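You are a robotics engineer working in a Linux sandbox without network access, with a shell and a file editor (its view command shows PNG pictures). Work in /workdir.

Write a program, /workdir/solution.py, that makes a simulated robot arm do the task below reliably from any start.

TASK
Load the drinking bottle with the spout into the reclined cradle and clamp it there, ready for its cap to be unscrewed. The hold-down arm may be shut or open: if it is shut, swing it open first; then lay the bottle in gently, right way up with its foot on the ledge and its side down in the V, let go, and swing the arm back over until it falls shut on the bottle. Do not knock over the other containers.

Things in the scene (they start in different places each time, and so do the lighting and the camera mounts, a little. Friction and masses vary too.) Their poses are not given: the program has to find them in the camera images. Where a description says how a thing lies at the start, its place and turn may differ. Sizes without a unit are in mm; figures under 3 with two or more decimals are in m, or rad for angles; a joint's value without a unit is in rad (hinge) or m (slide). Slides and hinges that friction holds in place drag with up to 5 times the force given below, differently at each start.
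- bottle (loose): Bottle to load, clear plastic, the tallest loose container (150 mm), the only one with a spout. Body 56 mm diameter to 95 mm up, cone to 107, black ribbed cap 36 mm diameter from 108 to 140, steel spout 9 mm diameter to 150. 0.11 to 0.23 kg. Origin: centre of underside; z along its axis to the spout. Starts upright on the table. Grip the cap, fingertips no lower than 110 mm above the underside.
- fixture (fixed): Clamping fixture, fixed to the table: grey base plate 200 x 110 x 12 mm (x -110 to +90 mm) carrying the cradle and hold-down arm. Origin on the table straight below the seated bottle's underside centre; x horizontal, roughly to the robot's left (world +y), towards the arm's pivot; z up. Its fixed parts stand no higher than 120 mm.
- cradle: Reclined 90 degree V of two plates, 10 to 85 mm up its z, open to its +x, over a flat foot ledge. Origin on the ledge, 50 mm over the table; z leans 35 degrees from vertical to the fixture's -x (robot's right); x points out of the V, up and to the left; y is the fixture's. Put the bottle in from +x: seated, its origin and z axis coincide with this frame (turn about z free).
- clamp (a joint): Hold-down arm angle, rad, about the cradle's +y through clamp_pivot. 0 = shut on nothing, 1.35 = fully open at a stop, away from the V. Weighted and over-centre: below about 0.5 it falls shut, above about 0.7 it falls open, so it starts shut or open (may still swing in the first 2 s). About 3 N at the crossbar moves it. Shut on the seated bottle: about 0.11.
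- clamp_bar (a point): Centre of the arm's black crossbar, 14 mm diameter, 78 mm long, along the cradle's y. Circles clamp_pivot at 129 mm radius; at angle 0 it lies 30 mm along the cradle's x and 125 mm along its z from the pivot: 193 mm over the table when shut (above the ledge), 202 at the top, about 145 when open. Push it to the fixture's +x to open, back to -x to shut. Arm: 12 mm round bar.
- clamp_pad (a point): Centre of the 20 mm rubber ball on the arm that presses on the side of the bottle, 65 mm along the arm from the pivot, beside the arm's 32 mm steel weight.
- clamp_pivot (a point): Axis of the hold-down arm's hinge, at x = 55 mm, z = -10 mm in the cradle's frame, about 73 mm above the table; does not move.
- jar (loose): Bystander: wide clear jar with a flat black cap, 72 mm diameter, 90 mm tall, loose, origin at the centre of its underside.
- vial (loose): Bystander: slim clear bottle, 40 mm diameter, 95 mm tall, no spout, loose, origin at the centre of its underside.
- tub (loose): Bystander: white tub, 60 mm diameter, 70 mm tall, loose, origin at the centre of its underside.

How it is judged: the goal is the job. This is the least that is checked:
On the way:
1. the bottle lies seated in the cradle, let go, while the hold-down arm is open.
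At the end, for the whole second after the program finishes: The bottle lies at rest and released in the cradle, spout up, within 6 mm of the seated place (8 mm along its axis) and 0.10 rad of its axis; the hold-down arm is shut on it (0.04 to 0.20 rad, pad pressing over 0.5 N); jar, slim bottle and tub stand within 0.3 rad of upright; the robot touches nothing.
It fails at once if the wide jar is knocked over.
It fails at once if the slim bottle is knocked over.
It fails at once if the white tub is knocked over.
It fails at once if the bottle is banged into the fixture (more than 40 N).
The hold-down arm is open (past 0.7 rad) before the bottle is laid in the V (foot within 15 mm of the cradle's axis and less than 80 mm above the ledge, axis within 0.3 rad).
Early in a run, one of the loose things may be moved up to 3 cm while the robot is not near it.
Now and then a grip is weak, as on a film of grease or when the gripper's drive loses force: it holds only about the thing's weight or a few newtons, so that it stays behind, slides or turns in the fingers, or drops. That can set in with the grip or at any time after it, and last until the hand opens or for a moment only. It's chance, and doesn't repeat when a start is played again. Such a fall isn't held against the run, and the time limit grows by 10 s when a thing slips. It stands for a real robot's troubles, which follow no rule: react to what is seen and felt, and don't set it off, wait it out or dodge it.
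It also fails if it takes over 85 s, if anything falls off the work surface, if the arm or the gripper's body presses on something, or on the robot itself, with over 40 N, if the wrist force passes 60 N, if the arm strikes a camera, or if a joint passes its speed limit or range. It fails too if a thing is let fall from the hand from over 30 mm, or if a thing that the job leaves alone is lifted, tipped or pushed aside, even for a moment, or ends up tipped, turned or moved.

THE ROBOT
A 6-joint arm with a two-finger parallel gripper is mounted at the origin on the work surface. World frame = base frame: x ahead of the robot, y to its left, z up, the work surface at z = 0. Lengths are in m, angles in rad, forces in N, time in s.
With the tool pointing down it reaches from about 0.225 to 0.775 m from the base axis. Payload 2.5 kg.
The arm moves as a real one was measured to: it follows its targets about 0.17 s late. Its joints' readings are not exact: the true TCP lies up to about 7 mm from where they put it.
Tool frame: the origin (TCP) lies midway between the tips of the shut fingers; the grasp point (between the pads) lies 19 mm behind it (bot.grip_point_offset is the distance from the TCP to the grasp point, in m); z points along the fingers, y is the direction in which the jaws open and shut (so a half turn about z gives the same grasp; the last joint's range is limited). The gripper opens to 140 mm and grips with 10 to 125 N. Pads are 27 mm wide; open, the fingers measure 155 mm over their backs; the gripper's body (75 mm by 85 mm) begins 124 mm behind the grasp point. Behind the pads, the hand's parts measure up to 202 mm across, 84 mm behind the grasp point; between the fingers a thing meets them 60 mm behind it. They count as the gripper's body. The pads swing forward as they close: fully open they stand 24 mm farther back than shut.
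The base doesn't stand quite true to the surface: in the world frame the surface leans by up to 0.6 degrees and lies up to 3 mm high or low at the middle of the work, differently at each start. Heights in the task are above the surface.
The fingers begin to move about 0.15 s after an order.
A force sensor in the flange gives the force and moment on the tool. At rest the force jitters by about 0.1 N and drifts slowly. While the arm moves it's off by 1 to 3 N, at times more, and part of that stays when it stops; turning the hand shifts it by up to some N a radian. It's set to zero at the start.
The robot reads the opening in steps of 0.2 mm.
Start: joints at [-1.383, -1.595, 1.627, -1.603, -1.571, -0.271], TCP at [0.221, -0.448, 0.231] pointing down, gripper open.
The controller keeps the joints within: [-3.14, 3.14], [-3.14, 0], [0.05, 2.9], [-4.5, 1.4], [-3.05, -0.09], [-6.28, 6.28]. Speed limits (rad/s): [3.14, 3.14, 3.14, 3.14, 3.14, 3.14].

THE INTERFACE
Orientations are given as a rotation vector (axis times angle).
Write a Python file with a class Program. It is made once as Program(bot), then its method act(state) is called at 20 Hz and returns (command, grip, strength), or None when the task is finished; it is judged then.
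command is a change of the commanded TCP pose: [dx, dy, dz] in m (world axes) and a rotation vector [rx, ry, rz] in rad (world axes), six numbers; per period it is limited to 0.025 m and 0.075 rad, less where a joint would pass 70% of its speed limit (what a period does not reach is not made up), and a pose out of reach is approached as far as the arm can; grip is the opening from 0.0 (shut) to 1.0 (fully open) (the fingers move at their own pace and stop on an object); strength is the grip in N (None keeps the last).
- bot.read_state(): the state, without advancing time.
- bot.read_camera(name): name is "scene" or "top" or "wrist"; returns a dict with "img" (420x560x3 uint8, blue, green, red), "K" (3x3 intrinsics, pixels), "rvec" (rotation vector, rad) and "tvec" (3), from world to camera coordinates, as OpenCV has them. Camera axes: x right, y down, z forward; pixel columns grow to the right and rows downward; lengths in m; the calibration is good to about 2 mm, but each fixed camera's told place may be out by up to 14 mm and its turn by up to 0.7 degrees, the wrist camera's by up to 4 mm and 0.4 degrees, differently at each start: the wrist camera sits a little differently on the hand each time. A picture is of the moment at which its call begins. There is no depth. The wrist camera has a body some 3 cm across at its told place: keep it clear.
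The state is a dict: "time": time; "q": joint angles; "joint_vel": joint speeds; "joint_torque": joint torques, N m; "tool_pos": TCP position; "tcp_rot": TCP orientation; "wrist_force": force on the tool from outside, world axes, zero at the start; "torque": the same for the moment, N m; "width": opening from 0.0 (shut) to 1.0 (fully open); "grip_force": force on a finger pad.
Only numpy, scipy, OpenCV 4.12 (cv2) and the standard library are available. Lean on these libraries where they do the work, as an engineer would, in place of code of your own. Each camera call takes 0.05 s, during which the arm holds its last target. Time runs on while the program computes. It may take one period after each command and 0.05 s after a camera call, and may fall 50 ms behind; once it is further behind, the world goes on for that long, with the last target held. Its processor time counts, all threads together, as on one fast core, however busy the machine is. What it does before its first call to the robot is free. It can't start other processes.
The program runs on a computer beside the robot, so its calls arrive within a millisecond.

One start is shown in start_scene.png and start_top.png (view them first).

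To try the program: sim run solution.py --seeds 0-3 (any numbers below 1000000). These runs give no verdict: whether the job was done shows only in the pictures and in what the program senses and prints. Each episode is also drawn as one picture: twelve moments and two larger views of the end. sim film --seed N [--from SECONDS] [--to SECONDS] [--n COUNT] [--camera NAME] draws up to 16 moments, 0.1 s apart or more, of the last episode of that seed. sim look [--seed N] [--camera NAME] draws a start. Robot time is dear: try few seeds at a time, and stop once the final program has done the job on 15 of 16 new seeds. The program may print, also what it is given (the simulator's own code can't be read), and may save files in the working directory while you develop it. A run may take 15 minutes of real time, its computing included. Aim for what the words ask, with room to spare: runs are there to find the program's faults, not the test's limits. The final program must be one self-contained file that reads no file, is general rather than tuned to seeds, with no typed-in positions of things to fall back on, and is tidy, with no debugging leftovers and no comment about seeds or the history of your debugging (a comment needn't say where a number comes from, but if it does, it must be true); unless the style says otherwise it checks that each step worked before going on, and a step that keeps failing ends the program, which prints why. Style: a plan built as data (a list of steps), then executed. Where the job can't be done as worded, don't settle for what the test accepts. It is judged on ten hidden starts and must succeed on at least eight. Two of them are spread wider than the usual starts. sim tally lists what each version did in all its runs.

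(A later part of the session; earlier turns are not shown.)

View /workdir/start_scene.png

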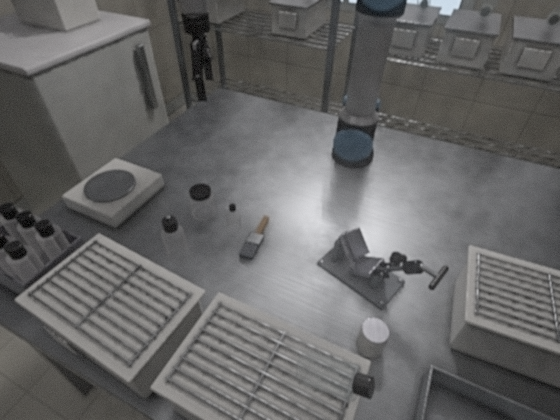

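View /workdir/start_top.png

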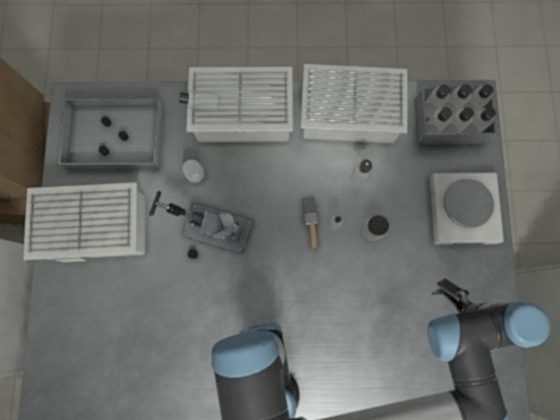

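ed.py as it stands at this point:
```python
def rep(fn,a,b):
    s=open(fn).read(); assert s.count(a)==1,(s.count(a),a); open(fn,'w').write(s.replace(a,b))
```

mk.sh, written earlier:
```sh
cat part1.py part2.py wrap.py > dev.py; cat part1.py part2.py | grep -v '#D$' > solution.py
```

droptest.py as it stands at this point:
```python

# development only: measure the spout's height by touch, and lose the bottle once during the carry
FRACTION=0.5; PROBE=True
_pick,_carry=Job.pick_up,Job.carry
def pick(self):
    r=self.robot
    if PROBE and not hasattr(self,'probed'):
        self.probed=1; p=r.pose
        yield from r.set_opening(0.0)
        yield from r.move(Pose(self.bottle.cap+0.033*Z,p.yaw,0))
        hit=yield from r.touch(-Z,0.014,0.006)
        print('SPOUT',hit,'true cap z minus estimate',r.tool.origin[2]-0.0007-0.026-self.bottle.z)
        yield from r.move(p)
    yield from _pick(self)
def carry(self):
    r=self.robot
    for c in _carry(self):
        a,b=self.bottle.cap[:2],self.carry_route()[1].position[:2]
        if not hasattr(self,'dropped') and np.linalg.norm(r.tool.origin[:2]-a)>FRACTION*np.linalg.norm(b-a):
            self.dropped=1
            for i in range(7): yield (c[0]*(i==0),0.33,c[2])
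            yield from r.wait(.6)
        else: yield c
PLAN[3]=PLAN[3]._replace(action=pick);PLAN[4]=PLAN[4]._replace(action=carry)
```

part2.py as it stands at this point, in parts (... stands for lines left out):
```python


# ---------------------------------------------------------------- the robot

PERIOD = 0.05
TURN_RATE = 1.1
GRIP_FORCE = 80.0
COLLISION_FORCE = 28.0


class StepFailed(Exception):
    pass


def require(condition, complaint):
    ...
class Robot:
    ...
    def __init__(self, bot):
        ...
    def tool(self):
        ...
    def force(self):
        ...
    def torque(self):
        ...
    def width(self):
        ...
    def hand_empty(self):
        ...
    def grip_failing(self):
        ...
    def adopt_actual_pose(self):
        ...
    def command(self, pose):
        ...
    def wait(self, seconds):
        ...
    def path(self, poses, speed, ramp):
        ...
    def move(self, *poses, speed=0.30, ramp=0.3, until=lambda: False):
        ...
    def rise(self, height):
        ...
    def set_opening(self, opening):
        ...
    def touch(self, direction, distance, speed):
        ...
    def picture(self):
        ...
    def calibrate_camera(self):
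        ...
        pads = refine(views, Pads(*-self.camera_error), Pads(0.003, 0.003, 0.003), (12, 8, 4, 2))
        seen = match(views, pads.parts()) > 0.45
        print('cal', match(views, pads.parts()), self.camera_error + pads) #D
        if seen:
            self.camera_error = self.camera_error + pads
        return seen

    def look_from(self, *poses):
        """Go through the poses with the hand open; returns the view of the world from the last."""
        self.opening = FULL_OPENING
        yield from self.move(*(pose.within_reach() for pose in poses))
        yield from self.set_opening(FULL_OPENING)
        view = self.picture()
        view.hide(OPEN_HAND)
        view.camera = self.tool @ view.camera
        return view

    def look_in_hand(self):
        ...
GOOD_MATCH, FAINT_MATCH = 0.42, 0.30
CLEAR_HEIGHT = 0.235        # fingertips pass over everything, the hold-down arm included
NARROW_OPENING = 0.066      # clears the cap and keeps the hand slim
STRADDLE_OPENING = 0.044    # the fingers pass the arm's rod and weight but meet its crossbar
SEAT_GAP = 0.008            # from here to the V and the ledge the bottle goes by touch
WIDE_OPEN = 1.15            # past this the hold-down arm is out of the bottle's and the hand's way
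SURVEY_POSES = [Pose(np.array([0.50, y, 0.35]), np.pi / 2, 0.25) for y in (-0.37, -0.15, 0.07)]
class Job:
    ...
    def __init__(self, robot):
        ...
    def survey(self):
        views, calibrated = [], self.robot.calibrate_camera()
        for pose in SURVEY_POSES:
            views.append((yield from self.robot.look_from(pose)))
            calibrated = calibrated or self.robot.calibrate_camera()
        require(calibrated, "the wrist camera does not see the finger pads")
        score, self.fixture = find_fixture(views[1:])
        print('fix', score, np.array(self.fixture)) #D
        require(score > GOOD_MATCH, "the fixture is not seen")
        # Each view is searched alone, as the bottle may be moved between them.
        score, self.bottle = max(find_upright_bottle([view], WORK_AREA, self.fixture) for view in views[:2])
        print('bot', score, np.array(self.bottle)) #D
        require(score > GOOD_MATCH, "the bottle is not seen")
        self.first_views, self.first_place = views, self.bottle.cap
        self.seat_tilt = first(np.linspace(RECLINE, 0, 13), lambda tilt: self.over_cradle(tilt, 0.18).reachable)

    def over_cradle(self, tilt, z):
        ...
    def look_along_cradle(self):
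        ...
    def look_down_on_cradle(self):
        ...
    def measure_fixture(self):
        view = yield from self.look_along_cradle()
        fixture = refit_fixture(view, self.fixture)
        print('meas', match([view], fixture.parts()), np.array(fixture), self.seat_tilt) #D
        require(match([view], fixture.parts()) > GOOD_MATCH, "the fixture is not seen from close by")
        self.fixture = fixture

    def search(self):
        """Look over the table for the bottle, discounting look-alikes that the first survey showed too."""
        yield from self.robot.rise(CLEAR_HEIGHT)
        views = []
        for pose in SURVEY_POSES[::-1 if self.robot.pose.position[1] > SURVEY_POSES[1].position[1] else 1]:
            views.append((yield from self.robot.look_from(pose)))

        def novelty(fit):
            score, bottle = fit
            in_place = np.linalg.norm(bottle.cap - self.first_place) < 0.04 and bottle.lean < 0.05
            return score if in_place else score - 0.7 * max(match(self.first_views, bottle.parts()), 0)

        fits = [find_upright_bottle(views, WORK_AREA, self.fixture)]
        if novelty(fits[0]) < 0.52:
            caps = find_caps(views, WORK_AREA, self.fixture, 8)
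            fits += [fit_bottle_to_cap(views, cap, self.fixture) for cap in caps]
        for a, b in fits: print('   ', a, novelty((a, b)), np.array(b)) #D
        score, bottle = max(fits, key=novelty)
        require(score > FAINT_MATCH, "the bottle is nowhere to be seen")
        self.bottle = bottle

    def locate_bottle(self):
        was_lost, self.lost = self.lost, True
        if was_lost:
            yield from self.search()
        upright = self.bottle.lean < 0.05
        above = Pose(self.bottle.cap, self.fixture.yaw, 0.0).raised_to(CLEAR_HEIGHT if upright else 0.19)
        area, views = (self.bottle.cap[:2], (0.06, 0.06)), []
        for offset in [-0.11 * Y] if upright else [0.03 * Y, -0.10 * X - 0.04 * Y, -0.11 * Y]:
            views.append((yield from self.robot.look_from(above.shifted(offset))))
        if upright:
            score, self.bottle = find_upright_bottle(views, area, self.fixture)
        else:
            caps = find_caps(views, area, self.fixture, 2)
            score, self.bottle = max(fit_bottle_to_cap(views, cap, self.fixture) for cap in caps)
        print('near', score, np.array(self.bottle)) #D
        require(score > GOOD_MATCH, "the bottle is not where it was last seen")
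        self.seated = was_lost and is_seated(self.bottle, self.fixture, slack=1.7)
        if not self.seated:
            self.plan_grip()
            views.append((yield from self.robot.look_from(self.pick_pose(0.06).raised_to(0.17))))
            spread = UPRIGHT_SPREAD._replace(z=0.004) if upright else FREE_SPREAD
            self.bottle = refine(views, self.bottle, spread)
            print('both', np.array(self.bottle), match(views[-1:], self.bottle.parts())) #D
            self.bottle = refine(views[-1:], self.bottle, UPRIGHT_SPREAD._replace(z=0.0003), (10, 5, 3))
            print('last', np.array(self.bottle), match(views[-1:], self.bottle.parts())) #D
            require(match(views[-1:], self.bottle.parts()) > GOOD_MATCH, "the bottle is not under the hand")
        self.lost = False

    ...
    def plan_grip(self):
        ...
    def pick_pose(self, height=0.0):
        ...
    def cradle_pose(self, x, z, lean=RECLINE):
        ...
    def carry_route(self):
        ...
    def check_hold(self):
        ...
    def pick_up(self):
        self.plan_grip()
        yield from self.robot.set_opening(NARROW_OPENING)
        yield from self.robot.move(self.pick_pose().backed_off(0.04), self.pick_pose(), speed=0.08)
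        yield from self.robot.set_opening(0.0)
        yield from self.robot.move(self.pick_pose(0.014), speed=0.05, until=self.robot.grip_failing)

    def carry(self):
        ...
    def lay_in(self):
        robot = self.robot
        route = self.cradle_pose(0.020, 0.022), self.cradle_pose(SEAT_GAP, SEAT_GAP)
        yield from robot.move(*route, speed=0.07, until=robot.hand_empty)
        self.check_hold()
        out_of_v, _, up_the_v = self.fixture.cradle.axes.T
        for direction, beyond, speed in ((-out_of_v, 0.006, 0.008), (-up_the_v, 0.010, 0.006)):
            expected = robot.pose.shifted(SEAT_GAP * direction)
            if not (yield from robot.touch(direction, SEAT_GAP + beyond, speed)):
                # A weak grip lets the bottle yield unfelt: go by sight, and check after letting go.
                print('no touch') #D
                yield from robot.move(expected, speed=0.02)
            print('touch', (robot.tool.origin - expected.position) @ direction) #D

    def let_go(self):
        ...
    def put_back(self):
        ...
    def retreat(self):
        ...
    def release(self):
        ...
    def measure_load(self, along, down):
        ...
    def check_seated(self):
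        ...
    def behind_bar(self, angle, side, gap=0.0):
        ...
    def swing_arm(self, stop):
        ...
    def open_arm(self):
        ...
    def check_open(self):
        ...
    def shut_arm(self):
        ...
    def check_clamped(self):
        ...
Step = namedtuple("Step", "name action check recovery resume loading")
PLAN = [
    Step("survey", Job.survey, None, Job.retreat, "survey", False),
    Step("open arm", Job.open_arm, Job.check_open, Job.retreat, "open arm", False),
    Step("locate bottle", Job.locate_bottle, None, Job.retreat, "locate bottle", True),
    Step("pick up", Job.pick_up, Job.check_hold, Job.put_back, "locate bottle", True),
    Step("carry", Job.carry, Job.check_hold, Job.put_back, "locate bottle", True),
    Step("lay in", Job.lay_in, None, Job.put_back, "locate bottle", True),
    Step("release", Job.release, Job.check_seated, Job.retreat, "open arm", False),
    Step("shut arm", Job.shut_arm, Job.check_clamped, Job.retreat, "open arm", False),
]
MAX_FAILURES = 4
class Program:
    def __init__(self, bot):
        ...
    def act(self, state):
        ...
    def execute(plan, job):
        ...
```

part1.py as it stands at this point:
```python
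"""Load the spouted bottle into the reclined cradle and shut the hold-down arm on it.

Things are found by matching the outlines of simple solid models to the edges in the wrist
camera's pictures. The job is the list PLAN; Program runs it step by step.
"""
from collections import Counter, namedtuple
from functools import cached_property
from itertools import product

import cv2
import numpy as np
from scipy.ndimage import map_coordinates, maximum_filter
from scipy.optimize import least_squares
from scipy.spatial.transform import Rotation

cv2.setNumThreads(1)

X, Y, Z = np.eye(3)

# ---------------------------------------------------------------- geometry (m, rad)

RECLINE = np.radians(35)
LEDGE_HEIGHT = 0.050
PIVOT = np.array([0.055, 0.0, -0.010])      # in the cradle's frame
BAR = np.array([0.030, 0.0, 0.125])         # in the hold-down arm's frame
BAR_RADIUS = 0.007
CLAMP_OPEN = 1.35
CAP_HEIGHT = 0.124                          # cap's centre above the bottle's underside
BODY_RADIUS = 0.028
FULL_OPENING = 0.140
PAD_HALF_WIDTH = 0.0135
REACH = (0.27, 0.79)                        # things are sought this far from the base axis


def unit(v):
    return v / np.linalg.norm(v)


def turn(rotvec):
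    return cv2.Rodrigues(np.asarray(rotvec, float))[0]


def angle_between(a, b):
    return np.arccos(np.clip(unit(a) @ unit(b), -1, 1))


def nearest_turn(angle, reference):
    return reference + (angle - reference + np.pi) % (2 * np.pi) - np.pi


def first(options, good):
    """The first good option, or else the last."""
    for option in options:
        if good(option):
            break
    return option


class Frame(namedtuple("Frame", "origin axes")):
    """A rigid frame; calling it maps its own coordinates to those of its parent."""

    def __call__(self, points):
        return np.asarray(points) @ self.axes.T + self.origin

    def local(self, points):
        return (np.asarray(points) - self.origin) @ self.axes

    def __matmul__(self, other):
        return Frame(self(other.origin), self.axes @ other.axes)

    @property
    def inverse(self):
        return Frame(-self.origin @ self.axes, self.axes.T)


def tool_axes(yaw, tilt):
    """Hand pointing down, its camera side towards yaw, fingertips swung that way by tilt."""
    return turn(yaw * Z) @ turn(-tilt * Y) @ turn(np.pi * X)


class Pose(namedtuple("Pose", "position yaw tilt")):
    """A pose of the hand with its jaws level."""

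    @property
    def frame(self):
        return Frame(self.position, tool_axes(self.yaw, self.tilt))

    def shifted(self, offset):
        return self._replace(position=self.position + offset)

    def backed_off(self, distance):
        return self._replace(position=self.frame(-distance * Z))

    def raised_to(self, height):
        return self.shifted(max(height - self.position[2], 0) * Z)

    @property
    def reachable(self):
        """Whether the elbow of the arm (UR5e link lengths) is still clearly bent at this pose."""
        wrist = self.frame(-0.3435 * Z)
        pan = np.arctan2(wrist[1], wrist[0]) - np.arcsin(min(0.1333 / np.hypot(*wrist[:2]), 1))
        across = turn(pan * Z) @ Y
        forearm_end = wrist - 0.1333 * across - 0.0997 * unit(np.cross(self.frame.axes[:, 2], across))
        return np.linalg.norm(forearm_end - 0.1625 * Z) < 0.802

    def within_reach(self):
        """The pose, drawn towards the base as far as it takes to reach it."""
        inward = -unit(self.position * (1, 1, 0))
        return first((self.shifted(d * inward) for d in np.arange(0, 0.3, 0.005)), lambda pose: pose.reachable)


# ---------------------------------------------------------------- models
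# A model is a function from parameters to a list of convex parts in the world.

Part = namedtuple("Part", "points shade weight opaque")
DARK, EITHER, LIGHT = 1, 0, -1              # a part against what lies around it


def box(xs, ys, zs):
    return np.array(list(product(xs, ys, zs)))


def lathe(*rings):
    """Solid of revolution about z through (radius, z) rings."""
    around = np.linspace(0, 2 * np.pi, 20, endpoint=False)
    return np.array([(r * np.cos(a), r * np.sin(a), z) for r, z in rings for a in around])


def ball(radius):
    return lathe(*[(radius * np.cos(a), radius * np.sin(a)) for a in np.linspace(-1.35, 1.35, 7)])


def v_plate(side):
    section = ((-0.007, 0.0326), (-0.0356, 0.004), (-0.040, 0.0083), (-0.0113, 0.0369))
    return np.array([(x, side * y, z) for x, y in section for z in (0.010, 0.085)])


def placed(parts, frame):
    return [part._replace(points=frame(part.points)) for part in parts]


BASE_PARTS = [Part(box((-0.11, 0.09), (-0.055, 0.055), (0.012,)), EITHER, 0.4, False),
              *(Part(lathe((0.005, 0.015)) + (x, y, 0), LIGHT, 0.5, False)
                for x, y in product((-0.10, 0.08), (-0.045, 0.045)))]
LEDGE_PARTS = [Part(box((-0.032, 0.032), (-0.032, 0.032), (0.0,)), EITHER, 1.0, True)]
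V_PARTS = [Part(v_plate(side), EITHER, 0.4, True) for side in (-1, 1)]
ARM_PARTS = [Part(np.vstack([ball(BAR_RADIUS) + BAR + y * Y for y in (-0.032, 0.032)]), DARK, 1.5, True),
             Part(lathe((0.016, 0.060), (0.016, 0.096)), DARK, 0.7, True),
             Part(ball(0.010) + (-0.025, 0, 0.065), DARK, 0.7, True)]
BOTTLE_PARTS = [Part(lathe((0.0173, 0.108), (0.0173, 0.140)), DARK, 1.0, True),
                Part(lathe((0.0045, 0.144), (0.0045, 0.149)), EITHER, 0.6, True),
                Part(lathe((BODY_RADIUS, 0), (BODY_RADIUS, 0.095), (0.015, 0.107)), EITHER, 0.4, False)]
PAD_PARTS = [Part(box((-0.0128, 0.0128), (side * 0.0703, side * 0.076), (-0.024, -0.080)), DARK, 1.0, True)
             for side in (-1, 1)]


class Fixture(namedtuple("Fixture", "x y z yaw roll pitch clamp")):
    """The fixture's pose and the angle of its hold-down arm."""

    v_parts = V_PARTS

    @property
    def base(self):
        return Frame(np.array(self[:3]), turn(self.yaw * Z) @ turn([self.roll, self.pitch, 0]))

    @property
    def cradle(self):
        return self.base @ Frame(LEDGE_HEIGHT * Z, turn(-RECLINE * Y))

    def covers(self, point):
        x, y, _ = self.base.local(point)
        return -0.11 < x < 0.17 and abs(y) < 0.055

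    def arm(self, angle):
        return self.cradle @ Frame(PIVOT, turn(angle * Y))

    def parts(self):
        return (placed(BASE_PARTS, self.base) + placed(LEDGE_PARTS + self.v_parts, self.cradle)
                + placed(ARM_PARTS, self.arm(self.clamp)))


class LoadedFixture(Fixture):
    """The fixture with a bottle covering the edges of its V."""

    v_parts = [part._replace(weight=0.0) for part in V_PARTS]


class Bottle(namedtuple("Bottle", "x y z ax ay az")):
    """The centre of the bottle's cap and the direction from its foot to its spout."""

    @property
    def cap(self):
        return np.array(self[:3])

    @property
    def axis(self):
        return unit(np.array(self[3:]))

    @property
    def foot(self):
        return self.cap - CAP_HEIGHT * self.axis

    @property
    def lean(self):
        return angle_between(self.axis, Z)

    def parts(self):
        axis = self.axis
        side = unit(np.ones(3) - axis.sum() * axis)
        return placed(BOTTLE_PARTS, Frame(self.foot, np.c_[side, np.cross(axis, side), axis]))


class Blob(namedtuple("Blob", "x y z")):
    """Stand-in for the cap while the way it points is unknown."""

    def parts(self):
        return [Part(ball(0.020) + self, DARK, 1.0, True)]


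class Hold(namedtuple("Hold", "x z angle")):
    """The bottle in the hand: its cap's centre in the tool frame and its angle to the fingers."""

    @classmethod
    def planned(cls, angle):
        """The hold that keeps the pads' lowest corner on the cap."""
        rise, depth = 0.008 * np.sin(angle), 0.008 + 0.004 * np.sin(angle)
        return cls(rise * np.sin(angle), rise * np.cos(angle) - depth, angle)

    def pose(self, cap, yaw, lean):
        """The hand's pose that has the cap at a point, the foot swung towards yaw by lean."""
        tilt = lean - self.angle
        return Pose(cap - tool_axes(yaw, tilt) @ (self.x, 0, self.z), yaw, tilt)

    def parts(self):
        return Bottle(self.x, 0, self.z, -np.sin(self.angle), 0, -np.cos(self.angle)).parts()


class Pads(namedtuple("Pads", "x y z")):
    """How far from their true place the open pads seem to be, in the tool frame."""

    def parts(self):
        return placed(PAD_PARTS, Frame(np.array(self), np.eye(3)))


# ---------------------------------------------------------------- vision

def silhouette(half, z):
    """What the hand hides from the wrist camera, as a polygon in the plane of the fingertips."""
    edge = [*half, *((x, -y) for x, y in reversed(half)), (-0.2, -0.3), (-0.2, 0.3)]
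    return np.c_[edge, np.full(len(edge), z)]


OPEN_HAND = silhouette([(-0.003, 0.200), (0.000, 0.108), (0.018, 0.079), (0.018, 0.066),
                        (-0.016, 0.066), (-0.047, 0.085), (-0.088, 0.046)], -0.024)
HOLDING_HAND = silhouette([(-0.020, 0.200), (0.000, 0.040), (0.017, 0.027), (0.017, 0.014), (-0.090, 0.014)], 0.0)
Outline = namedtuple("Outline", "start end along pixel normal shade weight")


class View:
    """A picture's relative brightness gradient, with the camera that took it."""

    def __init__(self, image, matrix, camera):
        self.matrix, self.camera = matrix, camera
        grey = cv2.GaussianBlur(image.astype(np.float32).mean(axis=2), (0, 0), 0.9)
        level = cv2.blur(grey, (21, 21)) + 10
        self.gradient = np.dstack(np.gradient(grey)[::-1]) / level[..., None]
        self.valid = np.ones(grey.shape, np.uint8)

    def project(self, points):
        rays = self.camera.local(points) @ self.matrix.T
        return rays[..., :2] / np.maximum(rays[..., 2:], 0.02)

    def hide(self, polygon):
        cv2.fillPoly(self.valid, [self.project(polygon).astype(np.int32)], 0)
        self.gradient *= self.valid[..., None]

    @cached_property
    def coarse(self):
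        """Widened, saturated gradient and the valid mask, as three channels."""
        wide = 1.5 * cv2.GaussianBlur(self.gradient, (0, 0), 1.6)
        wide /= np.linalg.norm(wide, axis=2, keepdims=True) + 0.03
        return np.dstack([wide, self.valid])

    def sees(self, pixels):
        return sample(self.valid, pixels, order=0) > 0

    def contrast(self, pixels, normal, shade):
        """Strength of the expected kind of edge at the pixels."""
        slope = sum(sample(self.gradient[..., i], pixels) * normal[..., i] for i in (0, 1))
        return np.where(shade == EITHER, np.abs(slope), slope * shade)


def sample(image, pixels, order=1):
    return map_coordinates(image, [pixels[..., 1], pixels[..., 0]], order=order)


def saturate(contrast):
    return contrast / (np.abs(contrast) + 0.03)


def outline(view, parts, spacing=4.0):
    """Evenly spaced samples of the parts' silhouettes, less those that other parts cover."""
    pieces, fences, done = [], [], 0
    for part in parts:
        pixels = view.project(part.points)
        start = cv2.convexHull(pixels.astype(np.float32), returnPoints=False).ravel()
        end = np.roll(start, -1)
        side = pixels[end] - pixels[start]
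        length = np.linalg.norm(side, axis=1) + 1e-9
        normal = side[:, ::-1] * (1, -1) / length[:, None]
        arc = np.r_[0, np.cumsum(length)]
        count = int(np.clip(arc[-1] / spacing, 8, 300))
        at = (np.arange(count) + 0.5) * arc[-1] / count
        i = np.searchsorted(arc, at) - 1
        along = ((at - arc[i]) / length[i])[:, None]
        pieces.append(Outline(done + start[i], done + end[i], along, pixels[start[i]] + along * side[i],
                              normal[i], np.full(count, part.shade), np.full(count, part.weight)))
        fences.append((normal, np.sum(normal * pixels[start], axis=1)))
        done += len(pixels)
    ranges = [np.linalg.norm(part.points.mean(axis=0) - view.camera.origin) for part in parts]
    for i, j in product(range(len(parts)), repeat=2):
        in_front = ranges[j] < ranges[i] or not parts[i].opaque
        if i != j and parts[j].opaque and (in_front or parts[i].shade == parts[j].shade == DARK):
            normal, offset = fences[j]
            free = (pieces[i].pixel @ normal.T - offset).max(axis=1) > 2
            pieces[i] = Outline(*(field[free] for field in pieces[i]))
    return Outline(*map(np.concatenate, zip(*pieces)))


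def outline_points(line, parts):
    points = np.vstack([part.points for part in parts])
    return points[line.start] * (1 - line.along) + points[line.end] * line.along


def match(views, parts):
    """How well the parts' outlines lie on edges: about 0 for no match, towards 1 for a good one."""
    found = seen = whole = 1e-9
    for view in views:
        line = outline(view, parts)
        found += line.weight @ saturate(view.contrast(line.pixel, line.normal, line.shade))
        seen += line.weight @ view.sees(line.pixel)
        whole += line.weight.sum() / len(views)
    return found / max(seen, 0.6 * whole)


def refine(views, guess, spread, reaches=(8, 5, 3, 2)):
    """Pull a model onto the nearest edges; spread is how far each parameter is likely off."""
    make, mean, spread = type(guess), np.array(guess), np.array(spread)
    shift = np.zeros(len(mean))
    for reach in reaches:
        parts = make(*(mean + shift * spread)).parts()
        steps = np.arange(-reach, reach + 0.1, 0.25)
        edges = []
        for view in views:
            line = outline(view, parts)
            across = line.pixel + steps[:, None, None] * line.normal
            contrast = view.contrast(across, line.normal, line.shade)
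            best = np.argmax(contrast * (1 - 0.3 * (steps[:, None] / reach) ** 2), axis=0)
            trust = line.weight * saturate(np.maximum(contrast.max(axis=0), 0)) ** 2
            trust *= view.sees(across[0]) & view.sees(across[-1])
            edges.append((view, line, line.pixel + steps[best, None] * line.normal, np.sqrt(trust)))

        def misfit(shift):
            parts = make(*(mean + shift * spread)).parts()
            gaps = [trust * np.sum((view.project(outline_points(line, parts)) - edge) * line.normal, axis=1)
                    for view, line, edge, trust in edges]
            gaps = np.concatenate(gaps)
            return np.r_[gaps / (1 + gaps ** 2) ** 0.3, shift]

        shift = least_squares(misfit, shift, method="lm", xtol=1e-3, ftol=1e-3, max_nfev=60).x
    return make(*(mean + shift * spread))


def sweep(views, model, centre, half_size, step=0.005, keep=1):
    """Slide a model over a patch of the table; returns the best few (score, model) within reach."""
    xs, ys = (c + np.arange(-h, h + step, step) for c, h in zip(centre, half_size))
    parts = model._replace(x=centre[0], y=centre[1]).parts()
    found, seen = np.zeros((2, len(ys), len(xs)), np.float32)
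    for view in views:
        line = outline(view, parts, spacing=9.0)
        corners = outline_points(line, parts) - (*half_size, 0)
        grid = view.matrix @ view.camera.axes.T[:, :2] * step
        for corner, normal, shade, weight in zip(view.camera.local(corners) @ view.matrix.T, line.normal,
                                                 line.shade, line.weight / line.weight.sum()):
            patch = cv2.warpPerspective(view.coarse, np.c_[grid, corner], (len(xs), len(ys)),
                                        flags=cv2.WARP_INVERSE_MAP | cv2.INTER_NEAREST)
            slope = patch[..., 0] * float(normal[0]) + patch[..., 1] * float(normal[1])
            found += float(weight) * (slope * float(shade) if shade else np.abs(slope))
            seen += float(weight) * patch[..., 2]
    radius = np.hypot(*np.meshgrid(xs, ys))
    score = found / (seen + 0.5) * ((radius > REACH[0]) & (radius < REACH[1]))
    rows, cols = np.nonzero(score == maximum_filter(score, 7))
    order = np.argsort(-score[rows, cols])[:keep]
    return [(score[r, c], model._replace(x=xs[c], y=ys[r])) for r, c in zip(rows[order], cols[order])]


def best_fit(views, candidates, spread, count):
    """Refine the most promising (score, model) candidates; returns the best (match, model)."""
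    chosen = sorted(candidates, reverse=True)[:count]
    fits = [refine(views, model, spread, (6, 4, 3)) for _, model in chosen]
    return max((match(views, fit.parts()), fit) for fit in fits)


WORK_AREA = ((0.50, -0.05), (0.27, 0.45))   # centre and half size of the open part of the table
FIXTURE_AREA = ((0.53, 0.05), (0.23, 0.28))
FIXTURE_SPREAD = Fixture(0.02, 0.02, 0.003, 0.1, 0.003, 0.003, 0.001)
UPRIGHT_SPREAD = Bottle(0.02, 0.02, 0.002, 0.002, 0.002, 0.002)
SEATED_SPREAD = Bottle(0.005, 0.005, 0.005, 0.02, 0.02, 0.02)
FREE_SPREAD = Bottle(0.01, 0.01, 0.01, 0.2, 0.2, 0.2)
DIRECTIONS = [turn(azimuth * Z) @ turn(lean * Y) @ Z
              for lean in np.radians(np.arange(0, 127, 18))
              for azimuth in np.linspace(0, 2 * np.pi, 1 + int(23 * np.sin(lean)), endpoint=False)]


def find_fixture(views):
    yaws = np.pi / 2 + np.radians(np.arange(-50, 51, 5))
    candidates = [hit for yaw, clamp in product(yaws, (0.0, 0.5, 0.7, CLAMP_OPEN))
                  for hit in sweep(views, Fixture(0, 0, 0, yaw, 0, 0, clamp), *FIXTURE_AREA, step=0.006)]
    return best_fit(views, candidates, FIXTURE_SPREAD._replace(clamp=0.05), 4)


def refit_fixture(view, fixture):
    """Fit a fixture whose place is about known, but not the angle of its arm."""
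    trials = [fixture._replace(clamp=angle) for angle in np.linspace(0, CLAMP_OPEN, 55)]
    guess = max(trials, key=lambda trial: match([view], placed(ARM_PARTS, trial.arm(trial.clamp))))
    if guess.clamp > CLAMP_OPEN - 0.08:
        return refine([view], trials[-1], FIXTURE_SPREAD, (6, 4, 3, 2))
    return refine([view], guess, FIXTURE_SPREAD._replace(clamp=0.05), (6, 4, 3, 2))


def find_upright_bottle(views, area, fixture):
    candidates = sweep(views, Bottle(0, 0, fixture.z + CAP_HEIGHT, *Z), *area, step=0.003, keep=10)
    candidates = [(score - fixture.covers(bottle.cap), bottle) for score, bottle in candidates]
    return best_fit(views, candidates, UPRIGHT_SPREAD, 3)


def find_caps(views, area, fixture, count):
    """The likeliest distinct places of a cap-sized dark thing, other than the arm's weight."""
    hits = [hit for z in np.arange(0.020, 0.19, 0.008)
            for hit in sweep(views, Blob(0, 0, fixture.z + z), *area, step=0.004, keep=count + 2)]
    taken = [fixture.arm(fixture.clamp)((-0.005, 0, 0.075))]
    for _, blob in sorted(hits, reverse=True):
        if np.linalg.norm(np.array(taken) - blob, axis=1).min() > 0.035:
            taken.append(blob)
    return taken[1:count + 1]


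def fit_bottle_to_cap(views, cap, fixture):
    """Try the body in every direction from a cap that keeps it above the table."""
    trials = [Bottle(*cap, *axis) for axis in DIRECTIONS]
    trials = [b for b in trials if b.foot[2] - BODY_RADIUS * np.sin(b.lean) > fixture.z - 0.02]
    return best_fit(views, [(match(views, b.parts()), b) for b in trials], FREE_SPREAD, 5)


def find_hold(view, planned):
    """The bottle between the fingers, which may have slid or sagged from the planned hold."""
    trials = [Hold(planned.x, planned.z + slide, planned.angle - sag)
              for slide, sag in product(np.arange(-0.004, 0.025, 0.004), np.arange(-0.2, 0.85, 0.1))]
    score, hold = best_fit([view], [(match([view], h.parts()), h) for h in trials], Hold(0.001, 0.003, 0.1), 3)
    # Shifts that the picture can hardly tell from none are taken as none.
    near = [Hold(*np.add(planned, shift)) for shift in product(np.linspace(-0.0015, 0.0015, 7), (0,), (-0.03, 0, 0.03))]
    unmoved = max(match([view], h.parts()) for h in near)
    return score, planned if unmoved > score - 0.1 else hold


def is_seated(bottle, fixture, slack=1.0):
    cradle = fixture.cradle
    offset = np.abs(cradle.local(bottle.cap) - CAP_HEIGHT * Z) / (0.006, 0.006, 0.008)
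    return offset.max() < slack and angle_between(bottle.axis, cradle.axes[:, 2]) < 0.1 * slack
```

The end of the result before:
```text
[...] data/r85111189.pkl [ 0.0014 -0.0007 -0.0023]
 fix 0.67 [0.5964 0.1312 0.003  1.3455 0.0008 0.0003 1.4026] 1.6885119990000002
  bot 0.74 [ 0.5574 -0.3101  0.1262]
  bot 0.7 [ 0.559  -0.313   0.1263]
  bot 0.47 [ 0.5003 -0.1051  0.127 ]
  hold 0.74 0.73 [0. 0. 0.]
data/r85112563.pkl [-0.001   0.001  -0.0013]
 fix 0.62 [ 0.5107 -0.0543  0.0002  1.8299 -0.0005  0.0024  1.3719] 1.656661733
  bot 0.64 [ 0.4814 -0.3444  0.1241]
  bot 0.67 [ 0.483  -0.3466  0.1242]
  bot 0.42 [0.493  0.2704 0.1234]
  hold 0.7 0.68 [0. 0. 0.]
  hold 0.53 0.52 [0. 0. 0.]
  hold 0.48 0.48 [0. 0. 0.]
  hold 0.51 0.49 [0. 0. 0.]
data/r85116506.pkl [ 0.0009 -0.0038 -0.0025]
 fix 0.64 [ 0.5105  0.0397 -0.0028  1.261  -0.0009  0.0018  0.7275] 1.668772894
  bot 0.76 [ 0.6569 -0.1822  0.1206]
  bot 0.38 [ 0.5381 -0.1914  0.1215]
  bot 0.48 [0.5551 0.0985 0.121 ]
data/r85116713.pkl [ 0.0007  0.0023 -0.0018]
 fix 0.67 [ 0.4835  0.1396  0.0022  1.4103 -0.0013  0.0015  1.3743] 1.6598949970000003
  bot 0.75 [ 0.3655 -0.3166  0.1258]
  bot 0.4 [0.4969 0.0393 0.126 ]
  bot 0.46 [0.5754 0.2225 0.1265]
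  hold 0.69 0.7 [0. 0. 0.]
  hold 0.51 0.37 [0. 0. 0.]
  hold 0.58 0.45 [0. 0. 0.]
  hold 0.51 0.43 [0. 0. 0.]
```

```bash
cd /workdir; python3 - <<'E'
from ed import rep
rep('droptest.py','''        yield from r.move(Pose(self.bottle.cap+0.033*Z,p.yaw,0))
        hit=yield from r.touch(-Z,0.014,0.006)
        print('SPOUT',hit,'true cap z minus estimate',r.tool.origin[2]-0.0007-0.026-self.bottle.z)''','''        r.opening=0.018
        yield from r.move(Pose(self.bottle.cap+0.023*Z,p.yaw,0),speed=.05)
        hit=yield from r.touch(-Z,0.014,0.006)
        print('CAPTOP',hit,'true cap z minus estimate',r.tool.origin[2]-0.0007-0.016-self.bottle.z)''')
rep('droptest.py','FRACTION=0.5','FRACTION=0.95')
rep('part2.py','''        yield from self.robot.move(self.pick_pose().backed_off(0.04), self.pick_pose(), speed=0.08)''','''        # A fallen bottle may lie against other things, so the hand goes down to it slowly.
        speed = 0.04 if self.pick_lean else 0.08
        yield from self.robot.move(self.pick_pose().backed_off(0.04), self.pick_pose(), speed=speed)''')
rep('part2.py','COLLISION_FORCE = 28.0','COLLISION_FORCE = 25.0')
E
sh mk.sh; cat dev.py droptest.py > devdrop.py; sim run devdrop.py --seeds 15-17
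```

```text
seed 15: ran (54.48 s, 5.48 s of it while the program computed)
  peaks (forces smoothed over 0.04 s; joint_speed as a share of its limit): {'wrist_N': 13.77, 'joint_speed': 0.47}
  printed:
    == 0.0 survey
    cal 0.5662654545587035 [ 0.0009 -0.0038 -0.0025]
    LOG /workdir/data/r87254069.pkl
    fix 0.6417822262830716 [ 0.5105  0.0397 -0.0028  1.261  -0.0009  0.0018  0.7275]
    bot 0.7587502614534462 [ 0.6569 -0.1822  0.1206 -0.0002  0.0001  1.    ]
    == 5.9 open arm
    meas 0.689742968456229 [ 0.5088  0.0401 -0.0018  1.2583 -0.0013  0.0033  0.7273] 0.6108652381980153
    meas 0.6918540024443549 [ 0.5086  0.0399 -0.0012  1.2572 -0.0012  0.0066  1.3501] 0.6108652381980153
    == 15.7 locate bottle
    near 0.7239653192018659 [ 0.6581 -0.1807  0.1227 -0.0005  0.0004  1.    ]
    both [ 0.6584 -0.1807  0.1228 -0.0015  0.0008  1.    ] 0.7865129046347455
    last [ 0.6587 -0.1806  0.1228 -0.0021  0.0008  1.    ] 0.7863776009682609
    == 18.4 pick up
    CAPTOP True true cap z minus estimate 0.003462289633837823
    hold 0.7501199396235169 [ 0.    -0.008  0.   ] 0.031977 78.94265457987785
    == 25.5 carry
    step 'carry' failed: the grip gave way
    == 30.5 locate bottle
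        0.3618775852786021 0.09401215393789658 [ 0.4631  0.2396  0.1225  0.0001 -0.0001  1.    ]
        0.6506722366507086 0.49046821638845317 [ 0.4875 -0.028   0.1495 -0.1772 -0.6093  0.7697]
        0.48464211440149674 0.20792863637627096 [ 0.4633  0.274   0.0149 -0.6975  0.7161 -0.0164]
        0.48589239045449156 0.2231927782221621 [ 0.4629  0.267   0.0429 -0.7194  0.6218  0.2107]
        0.40378052652751395 0.10942738787233897 [ 0.4603  0.2503  0.0918  0.2365 -0.2225  0.9456]
        0.31909878988294604 0.0936122917549835 [ 0.553  -0.4561  0.0185 -0.9079  0.0218 -0.2882]
        0.48768245307385266 0.3260227343895232 [0.5422 0.1445 0.1025 0.3893 0.3839 0.8333]
        0.5342488538520391 0.1696587789444614 [ 0.5433 -0.4302  0.1258  0.0036  0.0225  0.9995]
        0.40800874031779194 0.11203465001658258 [ 0.4756  0.2398  0.133   0.1664 -0.2849  0.9403]
    near 0.6365369364440281 [ 0.4877 -0.027   0.1496 -0.1762 -0.5928  0.7839]
    == 40.8 release
    load 0.7019394261975257 [ 0.5084  0.0393 -0.0008  1.2567 -0.001   0.0081  1.3501] 0.7263926167884778 [ 0.5106  0.0417 -0.0008  1.2552 -0.002   0.0051  1.3499]
    seat 0.65378662908867 [0.0018 0.0001 0.1267] [0.0074 0.003  0.0029]
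    == 44.2 shut arm
    load 0.7104005503962818 [ 0.5085  0.0391  0.0003  1.2574 -0.0009  0.0072  0.1165] 0.6838247542745389 [ 0.5108  0.0421  0.      1.2551 -0.0026  0.0056  0.0974]
    seat 0.6403414519622342 [0.0024 0.     0.1277] [0.0074 0.0015 0.0038]
    done: bottle seated, hold-down arm shut at 0.12 rad
seed 16: ran (55.47 s, 4.82 s of it while the program computed)
  peaks (forces smoothed over 0.04 s; joint_speed as a share of its limit): {'wrist_N': 13.76, 'joint_speed': 0.49}
  printed:
    == 0.0 survey
    cal 0.47333510922904615 [-0.002  -0.0006 -0.0026]
    LOG /workdir/data/r87273006.pkl
    fix 0.6438759465834827 [ 0.4577  0.0846 -0.0004  1.4692 -0.0013  0.002   0.0134]
    bot 0.7500544688090057 [ 0.3968 -0.3015  0.123  -0.0003  0.0003  1.    ]
    == 5.9 open arm
    meas 0.6500901185545864 [ 0.4572  0.0856 -0.0016  1.4724 -0.0032  0.0039  0.0236] 0.6108652381980153
    meas 0.6257460910522586 [ 0.4574  0.0848  0.0027  1.4695 -0.0038  0.0062  1.3386] 0.6108652381980153
    == 16.6 locate bottle
    near 0.6514441194414518 [ 0.3969 -0.2987  0.1261 -0.0001  0.0003  1.    ]
    both [ 0.3973 -0.2991  0.1283 -0.001   0.0016  1.    ] 0.7605537333833293
    last [ 0.3975 -0.2993  0.1282 -0.0014  0.0025  1.    ] 0.7668235530488667
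    == 19.7 pick up
    CAPTOP True true cap z minus estimate 0.004099211690872129
    hold 0.733781555917666 [ 0.    -0.008  0.   ] 0.032148 78.44778522849083
    == 26.5 carry
    step 'carry' failed: the grip gave way
    == 32.1 locate bottle
        0.4668821290393592 0.1839431870197803 [ 0.4867  0.2619  0.1262  0.0001 -0.0001  1.    ]
        0.6863212669678268 0.46779632510667585 [ 0.4501  0.0145  0.151  -0.1186 -0.612   0.7803]
        0.4659662380221781 0.1701304499468646 [ 0.4804  0.302   0.0218 -0.9467  0.1408 -0.177 ]
        0.4184463138385117 0.12484374303044915 [ 0.479   0.2917  0.0459 -0.1167  0.9514  0.2838]
        0.4125763944524101 0.1256517877592902 [ 0.4772  0.2581  0.1306  0.0358 -0.4248  0.8948]
        0.5294487817339021 0.40523972992968393 [ 0.466   0.1977  0.0881 -0.0784  0.8001  0.5945]
        0.49408893498035106 0.1806278332095395 [ 0.4848  0.2756  0.0973  0.2442 -0.3249  0.906 ]
        0.4555947382137017 0.1406249513611315 [ 0.4699 -0.4994  0.0335 -0.968   0.0812 -0.1499]
        0.392342209881785 0.1118045742770184 [ 0.6317 -0.4789  0.1005  0.8618  0.2545  0.3709]
    near 0.6235280657588926 [ 0.4505  0.0148  0.1543 -0.1016 -0.6103  0.7839]
    == 42.2 release
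    load 0.5937967404122936 [ 0.4571  0.0842  0.0032  1.4698 -0.0028  0.0068  1.35  ] 0.6626871286353687 [ 0.4597  0.0859  0.0027  1.471  -0.0061  0.0099  1.3502]
    seat 0.636717215440573 [0.002  0.0009 0.1257] [0.0061 0.0031 0.0018]
    == 45.2 shut arm
    load 0.6981780316666063 [ 0.4574  0.0853 -0.0011  1.468  -0.005   0.0068  0.127 ] 0.6982453257739291 [ 0.4596  0.085   0.0015  1.4646 -0.0097  0.0069  0.1053]
    seat 0.6650076006770435 [0.0016 0.     0.1257] [ 0.0016 -0.0006  0.0017]
    done: bottle seated, hold-down arm shut at 0.13 rad
seed 17: ran (59.95 s, 5.25 s of it while the program computed)
  peaks (forces smoothed over 0.04 s; joint_speed as a share of its limit): {'wrist_N': 11.79, 'joint_speed': 0.36}
  printed:
    == 0.0 survey
    cal 0.6153147192454076 [ 0.003  -0.0006 -0.0024]
    LOG /workdir/data/r87272714.pkl
    fix 0.6288471287074293 [ 0.5524  0.1163  0.0011  1.4794 -0.0005  0.0011  1.374 ]
    bot 0.6660335777182004 [ 0.6078 -0.3077  0.1243 -0.      0.      1.    ]
    == 5.9 open arm
    meas 0.646797714261595 [ 0.5518  0.1156  0.0043  1.4839 -0.0033  0.0012  1.35  ] 0.6108652381980153
    == 9.1 locate bottle
    near 0.6438717607427629 [ 0.6075 -0.3075  0.1265 -0.0001  0.0002  1.    ]
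    both [ 0.6075 -0.3074  0.1257 -0.0001  0.0002  1.    ] 0.6911905694694562
    last [ 0.6074 -0.3075  0.1257 -0.0001  0.0001  1.    ] 0.6935035142190804
    == 12.3 pick up
    CAPTOP True true cap z minus estimate 0.0031664378685806183
    hold 0.6529342802444927 [ 0.    -0.008  0.   ] 0.031977 79.3532046675682
    == 19.4 carry
    step 'carry' failed: the grip gave way
    == 25.2 locate bottle
        0.4782480405149524 0.3946043419749496 [ 0.5462  0.0467  0.1277 -0.0002  0.0002  1.    ]
        0.6996559117682525 0.5725549010191058 [ 0.5448  0.0441  0.1541 -0.1074 -0.6207  0.7741]
        0.6456774427929267 0.19603975932003564 [ 0.5015  0.2759  0.0158 -0.2309  0.712  -0.6526]
        0.6097673066912048 0.17487956702998791 [ 0.5001  0.2646  0.0462 -0.3963  0.857  -0.3286]
        0.5981861677032029 0.17832334798641514 [ 0.5566  0.1611  0.0811  0.0053 -0.9991  0.0299]
        0.438325548699998 0.16444865016937532 [ 0.5502  0.0184  0.0701 -0.0646 -0.9958 -0.0005]
        0.6085350024293792 0.1839845251150043 [ 0.5003  0.25    0.0943  0.0675 -0.5821  0.8079]
        0.5928837481200797 0.4646241407029742 [ 0.5439  0.0404  0.1645 -0.1052 -0.6032  0.7894]
        0.6494415027756059 0.20513074487006638 [ 0.5676  0.2347  0.0795 -0.3314 -0.8801  0.3328]
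    near 0.5665742188342531 [ 0.5445  0.0436  0.1549 -0.0987 -0.7433  0.6545]
    both [ 0.5445  0.0438  0.1547 -0.1145 -0.725   0.6716] 0.6103041445887298
    last [ 0.5442  0.0438  0.1547 -0.115  -0.7248  0.6718] 0.6035137773335963
    == 37.3 pick up
    hold 0.6041273965485875 [ 0.0044 -0.007   0.8295] 0.031806 78.44409741461277
    == 41.4 carry
    hold 0.6131216715354934 [ 0.0044 -0.007   0.8295] 0.031806 78.44462469220161
    == 43.0 lay in
    hold 0.5801808781294087 [ 0.0044 -0.007   0.8295] 0.031806 79.0225750207901
    touch -0.008565355523100525
    touch -0.0077893950825445825
    == 45.7 release
    load 0.6622583411030265 [ 0.5521  0.1159  0.0041  1.4863 -0.0047  0.0029  1.35  ] 0.699108198250907 [ 0.5527  0.1169  0.0018  1.4837 -0.0054  0.0018  1.35  ]
    seat 0.6738757692219749 [0.0006 0.0013 0.1272] [ 0.0074 -0.0038  0.0035]
    == 49.7 shut arm
    load 0.6668993885559783 [ 0.5517  0.1164  0.0032  1.4831 -0.0064  0.0024  0.1117] 0.6612172261219289 [ 0.5522  0.1168  0.0029  1.474  -0.0081  0.0017  0.097 ]
    seat 0.6685258797462552 [-0.      0.0003  0.1266] [ 0.0042 -0.0034  0.0028]
    done: bottle seated, hold-down arm shut at 0.11 rad
seed 15 drawn, picture: /workdir/pics/film_17_15.png
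seed 16 drawn, picture: /workdir/pics/film_17_16.png
seed 17 drawn, picture: /workdir/pics/film_17_17.png
3 run
```

```bash
cd /workdir; python3 - <<'E'
from ed import rep
rep('part1.py',"0.008 + 0.004 * np.sin(angle)","0.005 + 0.005 * np.sin(angle)")
rep('part1.py','''    def hide(self, polygon):
        cv2.fillPoly(self.valid, [self.project(polygon).astype(np.int32)], 0)
        self.gradient *= self.valid[..., None]
''','''    def hide(self, polygon, border=1):
        pixels = [self.project(polygon).astype(np.int32)]
        cv2.fillPoly(self.valid, pixels, 0)
        cv2.polylines(self.valid, pixels, True, 0, border)
        self.gradient *= self.valid[..., None]

    def hide_parts(self, parts):
        for part in parts:
            self.hide(part.points[hull(self.project(part.points))], border=9)
''')
rep('part1.py',"cv2.convexHull(pixels.astype(np.float32), returnPoints=False).ravel()","hull(pixels)")
rep('part1.py','''def sample(''','''def hull(pixels):
    return cv2.convexHull(pixels.astype(np.float32), returnPoints=False).ravel()


def sample(''')
rep('part1.py',", other than the arm's weight.",".")
rep('part1.py','''    taken = [fixture.arm(fixture.clamp)((-0.005, 0, 0.075))]
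    for _, blob in sorted(hits, reverse=True):
        if np.linalg.norm(np.array(taken) - blob, axis=1).min() > 0.035:
            taken.append(blob)
    return taken[1:count + 1]''','''    caps = []
    for _, blob in sorted(hits, reverse=True):
        if len(caps) < count and all(np.linalg.norm(np.subtract(blob, cap)) > 0.035 for cap in caps):
            caps.append(blob)
    return caps''')
rep('part1.py','''    def parts(self):
        return (placed(BASE_PARTS, self.base) + placed(LEDGE_PARTS + self.v_parts, self.cradle)
                + placed(ARM_PARTS, self.arm(self.clamp)))''','''    def arm_parts(self):
        return placed(ARM_PARTS, self.arm(self.clamp))

    def parts(self):
        return placed(BASE_PARTS, self.base) + placed(LEDGE_PARTS + self.v_parts, self.cradle) + self.arm_parts()''')
rep('part1.py',"placed(ARM_PARTS, trial.arm(trial.clamp))","trial.arm_parts()")
rep('part1.py',"fixture, slack=1.0)","fixture)")
rep('part1.py',"< slack and","< 1 and")
rep('part1.py',"0.1 * slack","0.1")
rep('part2.py',"        self.seated = was_lost and is_seated(self.bottle, self.fixture, slack=1.7)","        # A lost bottle may have dropped into its seat; the release step measures it closely.\n        self.seated = was_lost and np.linalg.norm(self.bottle.cap - self.fixture.cradle(CAP_HEIGHT * Z)) < 0.012")
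rep('part2.py','''    def search(self):''','''    def look_for_bottle(self, pose):
        """A view without the hold-down arm, whose weight looks like the cap."""
        view = yield from self.robot.look_from(pose)
        view.hide_parts(self.fixture.arm_parts())
        return view

    def search(self):''')
rep('part2.py',"1]:\n            views.append((yield from self.robot.look_from(pose)))","1]:\n            views.append((yield from self.look_for_bottle(pose)))")
rep('part2.py',"self.robot.look_from(above.shifted","self.look_for_bottle(above.shifted")
rep('part2.py',"self.robot.look_from(self.pick_pose(0.06)","self.look_for_bottle(self.pick_pose(0.06)")
rep('part2.py','''        yield from robot.move(*route, speed=0.07, until=robot.hand_empty)
''','''        idle = robot.force
        stopped = yield from robot.move(*route, speed=0.06,
                                        until=lambda: robot.hand_empty() or np.linalg.norm(robot.force - idle) > 8)
        require(not stopped, "the bottle fell or met the fixture early")
''')
rep('part2.py','''    def look_from(self, *poses):
        """Go through the poses with the hand open; returns the view of the world from the last."""''','''    def look_from(self, pose):
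        """Go to the pose with the hand open; returns the view of the world from there."""''')
rep('part2.py',"self.move(*(pose.within_reach() for pose in poses))","self.move(pose.within_reach())")
E
sh mk.sh; sim run dev.py --seeds 100-107 > out.txt; grep -vE "^    (== |cal|near|both|load|last)" out.txt | cut -c1-150
```

```text
seed 100: ran (37.78 s, 2.33 s of it while the program computed)
  peaks (forces smoothed over 0.04 s; joint_speed as a share of its limit): {'wrist_N': 12.71, 'joint_speed': 0.39}
  printed:
    LOG /workdir/data/r87968462.pkl
    fix 0.5551686294119332 [ 0.5218  0.1603 -0.0002  1.2502  0.0012  0.001   1.3708]
    bot 0.6633970740723486 [ 0.6932 -0.2032  0.1234 -0.0001  0.0002  1.    ]
    meas 0.600258959510767 [ 0.5206  0.1602 -0.0004  1.2517  0.0021  0.002   1.3501] 0.6108652381980153
    hold 0.647703009463593 [ 0.    -0.005  0.   ] 0.031635 79.02149677276611
    hold 0.6803440385978717 [ 0.    -0.005  0.   ] 0.031635 79.03300434350967
    hold 0.6803386672183189 [ 0.    -0.005  0.   ] 0.031635 79.03344914317131
    touch -0.0016795756302783926
    touch -0.0007429257511841069
    seat 0.6233840566200685 [0.0021 0.     0.1276] [ 0.0071 -0.0041  0.0038]
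    seat 0.6416453443584212 [ 0.0012 -0.0007  0.1269] [ 0.0047 -0.0057  0.0031]
    done: bottle seated, hold-down arm shut at 0.12 rad
seed 101: ran (44.96 s, 2.36 s of it while the program computed)
  peaks (forces smoothed over 0.04 s; joint_speed as a share of its limit): {'wrist_N': 13.73, 'joint_speed': 0.36}
  printed:
    LOG /workdir/data/r87958477.pkl
    fix 0.6245133389485789 [ 0.5723  0.0124 -0.002   1.6436 -0.0053  0.0022  0.0095]
    bot 0.7532857406615165 [ 0.6079 -0.3437  0.1215 -0.0002  0.0003  1.    ]
    meas 0.6631836229297173 [ 0.5714  0.0133 -0.0034  1.6513 -0.0083  0.0031  0.0145] 0.6108652381980153
    meas 0.6939362117176362 [ 0.5722  0.0128 -0.0021  1.6484 -0.0095  0.0054  1.3501] 0.6108652381980153
    hold 0.7328418669831971 [ 0.    -0.005  0.   ] 0.031806 78.90943095088005
    hold 0.7281153703218494 [ 0.    -0.005  0.   ] 0.031806 78.91797959804535
    hold 0.7337898323651051 [ 0.    -0.005  0.   ] 0.031806 78.91790002584457
    touch -0.004519185845526153
    touch -0.00044508998350597254
    seat 0.6996367451390223 [0.0026 0.0016 0.1269] [ 0.0072 -0.0018  0.003 ]
    seat 0.6945974924538652 [0.0032 0.0004 0.1272] [ 0.0082 -0.0054  0.0034]
    done: bottle seated, hold-down arm shut at 0.13 rad
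seed 102: ran (37.12 s, 2.37 s of it while the program computed)
  peaks (forces smoothed over 0.04 s; joint_speed as a share of its limit): {'wrist_N': 15.21, 'joint_speed': 0.32}
  printed:
    LOG /workdir/data/r87958880.pkl
    fix 0.6794472466488662 [ 0.5958 -0.0079 -0.001   1.4349 -0.001   0.0012  1.3614]
    bot 0.7608733080971906 [ 0.6549 -0.2603  0.1225 -0.0003  0.0002  1.    ]
    meas 0.6299958122876266 [ 0.5944 -0.0087  0.0006  1.4401 -0.0036  0.0024  1.35  ] 0.6108652381980153
    hold 0.7955053510859791 [ 0.    -0.005  0.   ] 0.031635 78.92733693122864
    hold 0.7559488709399579 [ 0.    -0.005  0.   ] 0.031635 78.92719611525536
    hold 0.7465935499259323 [ 0.    -0.005  0.   ] 0.031635 78.92737984657288
    touch -0.0020866205134816716
    touch 0.001046967975946637
    seat 0.7010077716587461 [0.0024 0.0012 0.1271] [ 0.0066 -0.001   0.0032]
    seat 0.6992486234388845 [0.0023 0.0005 0.1273] [ 0.0028 -0.002   0.0034]
    done: bottle seated, hold-down arm shut at 0.11 rad
seed 103: ran (37.46 s, 2.31 s of it while the program computed)
  peaks (forces smoothed over 0.04 s; joint_speed as a share of its limit): {'wrist_N': 12.99, 'joint_speed': 0.34}
  printed:
    LOG /workdir/data/r87956462.pkl
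    fix 0.6018239930417807 [ 0.5237  0.0355 -0.004   1.8182 -0.0005  0.0028  1.3715]
    bot 0.689092330451414 [ 0.4253 -0.3218  0.1196 -0.0002  0.      1.    ]
    meas 0.6150377297576569 [ 0.5237  0.037  -0.0034  1.8296 -0.001   0.0042  1.3501] 0.6108652381980153
    hold 0.6572131570375951 [ 0.    -0.005  0.   ] 0.031806 78.48535493016243
    hold 0.7103922414184674 [ 0.    -0.005  0.   ] 0.031806 78.52641686797142
    hold 0.6928108221019894 [ 0.    -0.005  0.   ] 0.031806 78.52662920951843
    touch -0.0029865053623233735
    touch -0.0010788052786985282
    seat 0.6798682436343638 [0.0022 0.0019 0.1273] [ 0.007  -0.0034  0.0035]
    seat 0.6640180201755994 [0.0024 0.0002 0.1272] [ 0.0067 -0.0063  0.0035]
    done: bottle seated, hold-down arm shut at 0.13 rad
seed 104: ran (44.44 s, 2.39 s of it while the program computed)
  peaks (forces smoothed over 0.04 s; joint_speed as a share of its limit): {'wrist_N': 13.32, 'joint_speed': 0.41}
  printed:
    LOG /workdir/data/r88271712.pkl
    fix 0.650597184169789 [ 0.5783  0.0708 -0.0006  1.3096 -0.0017  0.0005 -0.0003]
    bot 0.738947527882329 [ 0.4994 -0.1404  0.1235 -0.      0.      1.    ]
    meas 0.6740515576398398 [ 0.5777  0.0712 -0.0017  1.3108 -0.0036  0.0005  0.0077] 0.6108652381980153
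    meas 0.6664965402067825 [ 0.5776  0.0705  0.0008  1.3117 -0.0042  0.001   1.35  ] 0.6108652381980153
    hold 0.7463674306152452 [ 0.    -0.005  0.   ] 0.031806 78.49058523774147
    hold 0.773783397102146 [ 0.    -0.005  0.   ] 0.031806 78.52036714553833
    hold 0.7816198465735715 [ 0.    -0.005  0.   ] 0.031806 78.5204766690731
    touch -0.0009110835465574976
    touch 0.001080194732511637
    seat 0.6963057153043455 [0.0016 0.0004 0.1263] [0.006  0.0016 0.0024]
    seat 0.7098932096437239 [0.0012 0.0001 0.1261] [ 0.0031 -0.001   0.0022]
    done: bottle seated, hold-down arm shut at 0.12 rad
seed 105: ran (38.73 s, 2.38 s of it while the program computed)
  peaks (forces smoothed over 0.04 s; joint_speed as a share of its limit): {'wrist_N': 14.94, 'joint_speed': 0.35}
  printed:
    LOG /workdir/data/r88279058.pkl
    fix 0.6251984756534051 [0.5356 0.1318 0.0018 1.5759 0.0006 0.0011 1.3969]
    bot 0.6901134083945103 [ 0.4441 -0.358   0.1249  0.     -0.      1.    ]
    meas 0.642978467146884 [ 0.5363  0.1315  0.0032  1.5879 -0.0001  0.0027  1.3501] 0.6108652381980153
    hold 0.6902934186894393 [ 0.    -0.005  0.   ] 0.031806 78.47716256976128
    hold 0.7202769967015918 [ 0.    -0.005  0.   ] 0.031806 78.51218104362488
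    hold 0.716250585108135 [ 0.    -0.005  0.   ] 0.031806 78.51263880729675
    touch -0.0017572391476936974
    touch 0.0008670937280048393
    seat 0.6655895013504491 [0.0036 0.001  0.1283] [0.0086 0.0042 0.0044]
    seat 0.6716937527007923 [0.0034 0.0005 0.1283] [0.0053 0.0015 0.0043]
    done: bottle seated, hold-down arm shut at 0.12 rad
seed 106: ran (52.51 s, 2.46 s of it while the program computed)
  peaks (forces smoothed over 0.04 s; joint_speed as a share of its limit): {'wrist_N': 14.28, 'joint_speed': 0.42}
  printed:
    LOG /workdir/data/r88313600.pkl
    fix 0.6193132156128845 [ 0.5042  0.0311  0.0012  1.5543 -0.0027  0.0015  0.5457]
    bot 0.6587977617929361 [ 0.4879 -0.3998  0.1247 -0.0001 -0.0002  1.    ]
    meas 0.6527650263711775 [ 0.504   0.0327 -0.0014  1.5541 -0.006   0.0023  0.5481] 0.6108652381980153
    meas 0.656378086415982 [ 0.5043  0.0325  0.0009  1.553  -0.0073  0.0029  1.35  ] 0.6108652381980153
    hold 0.6096749310977739 [ 0.    -0.005  0.   ] 0.035226 10.169606655836105
    step 'pick up' failed: the grip is weak
    hold 0.5957590664717444 [ 0.    -0.005  0.   ] 0.031635 78.58953818678856
    hold 0.5806821089044351 [ 0.    -0.005  0.   ] 0.031635 78.53544384241104
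    hold 0.5717998635578071 [ 0.    -0.005  0.   ] 0.031635 78.53556454181671
    touch -0.0005880352147874904
    touch -0.0005626373646690687
    seat 0.5515843929444806 [0.0008 0.0002 0.1281] [0.0068 0.0007 0.0043]
    seat 0.5537173117717774 [0.0011 0.0001 0.1282] [0.0049 0.0014 0.0042]
    done: bottle seated, hold-down arm shut at 0.12 rad
seed 107: ran (44.19 s, 2.29 s of it while the program computed)
  peaks (forces smoothed over 0.04 s; joint_speed as a share of its limit): {'wrist_N': 17.09, 'joint_speed': 0.41}
  printed:
    LOG /workdir/data/r88333392.pkl
    fix 0.6385428666790085 [ 0.461  -0.0018 -0.0008  1.7482 -0.0035  0.0014  0.0028]
    bot 0.7482112762622823 [ 0.5331 -0.2249  0.1226 -0.0002  0.0002  1.    ]
    meas 0.614553908837477 [ 0.46   -0.0012 -0.0014  1.7436 -0.0054  0.0021  0.0031] 0.6108652381980153
    meas 0.6377972324754779 [ 0.4598 -0.0011 -0.0016  1.7468 -0.0066  0.0036  1.3501] 0.6108652381980153
    hold 0.7148141524386019 [ 0.    -0.005  0.   ] 0.031806 78.45464274287224
    hold 0.7134506431105316 [ 0.    -0.005  0.   ] 0.031806 78.4706224501133
    hold 0.6989007268940739 [ 0.    -0.005  0.   ] 0.031806 78.47063943743706
    touch -0.0014803998152703723
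    touch -0.0013234181620819406
    seat 0.6797110407741479 [0.0016 0.0012 0.1275] [ 0.0065 -0.0006  0.0036]
    seat 0.6810022384057599 [0.002  0.0004 0.1278] [ 0.0073 -0.0038  0.004 ]
    done: bottle seated, hold-down arm shut at 0.13 rad
seed 100 drawn, picture: /workdir/pics/film_25_100.png
seed 101 drawn, picture: /workdir/pics/film_25_101.png
seed 102 drawn, picture: /workdir/pics/film_25_102.png
seed 103 drawn, picture: /workdir/pics/film_25_103.png
seed 104 drawn, picture: /workdir/pics/film_25_104.png
seed 105 drawn, picture: /workdir/pics/film_25_105.png
seed 106 drawn, picture: /workdir/pics/film_25_106.png
seed 107 drawn, picture: /workdir/pics/film_25_107.png
8 run
```

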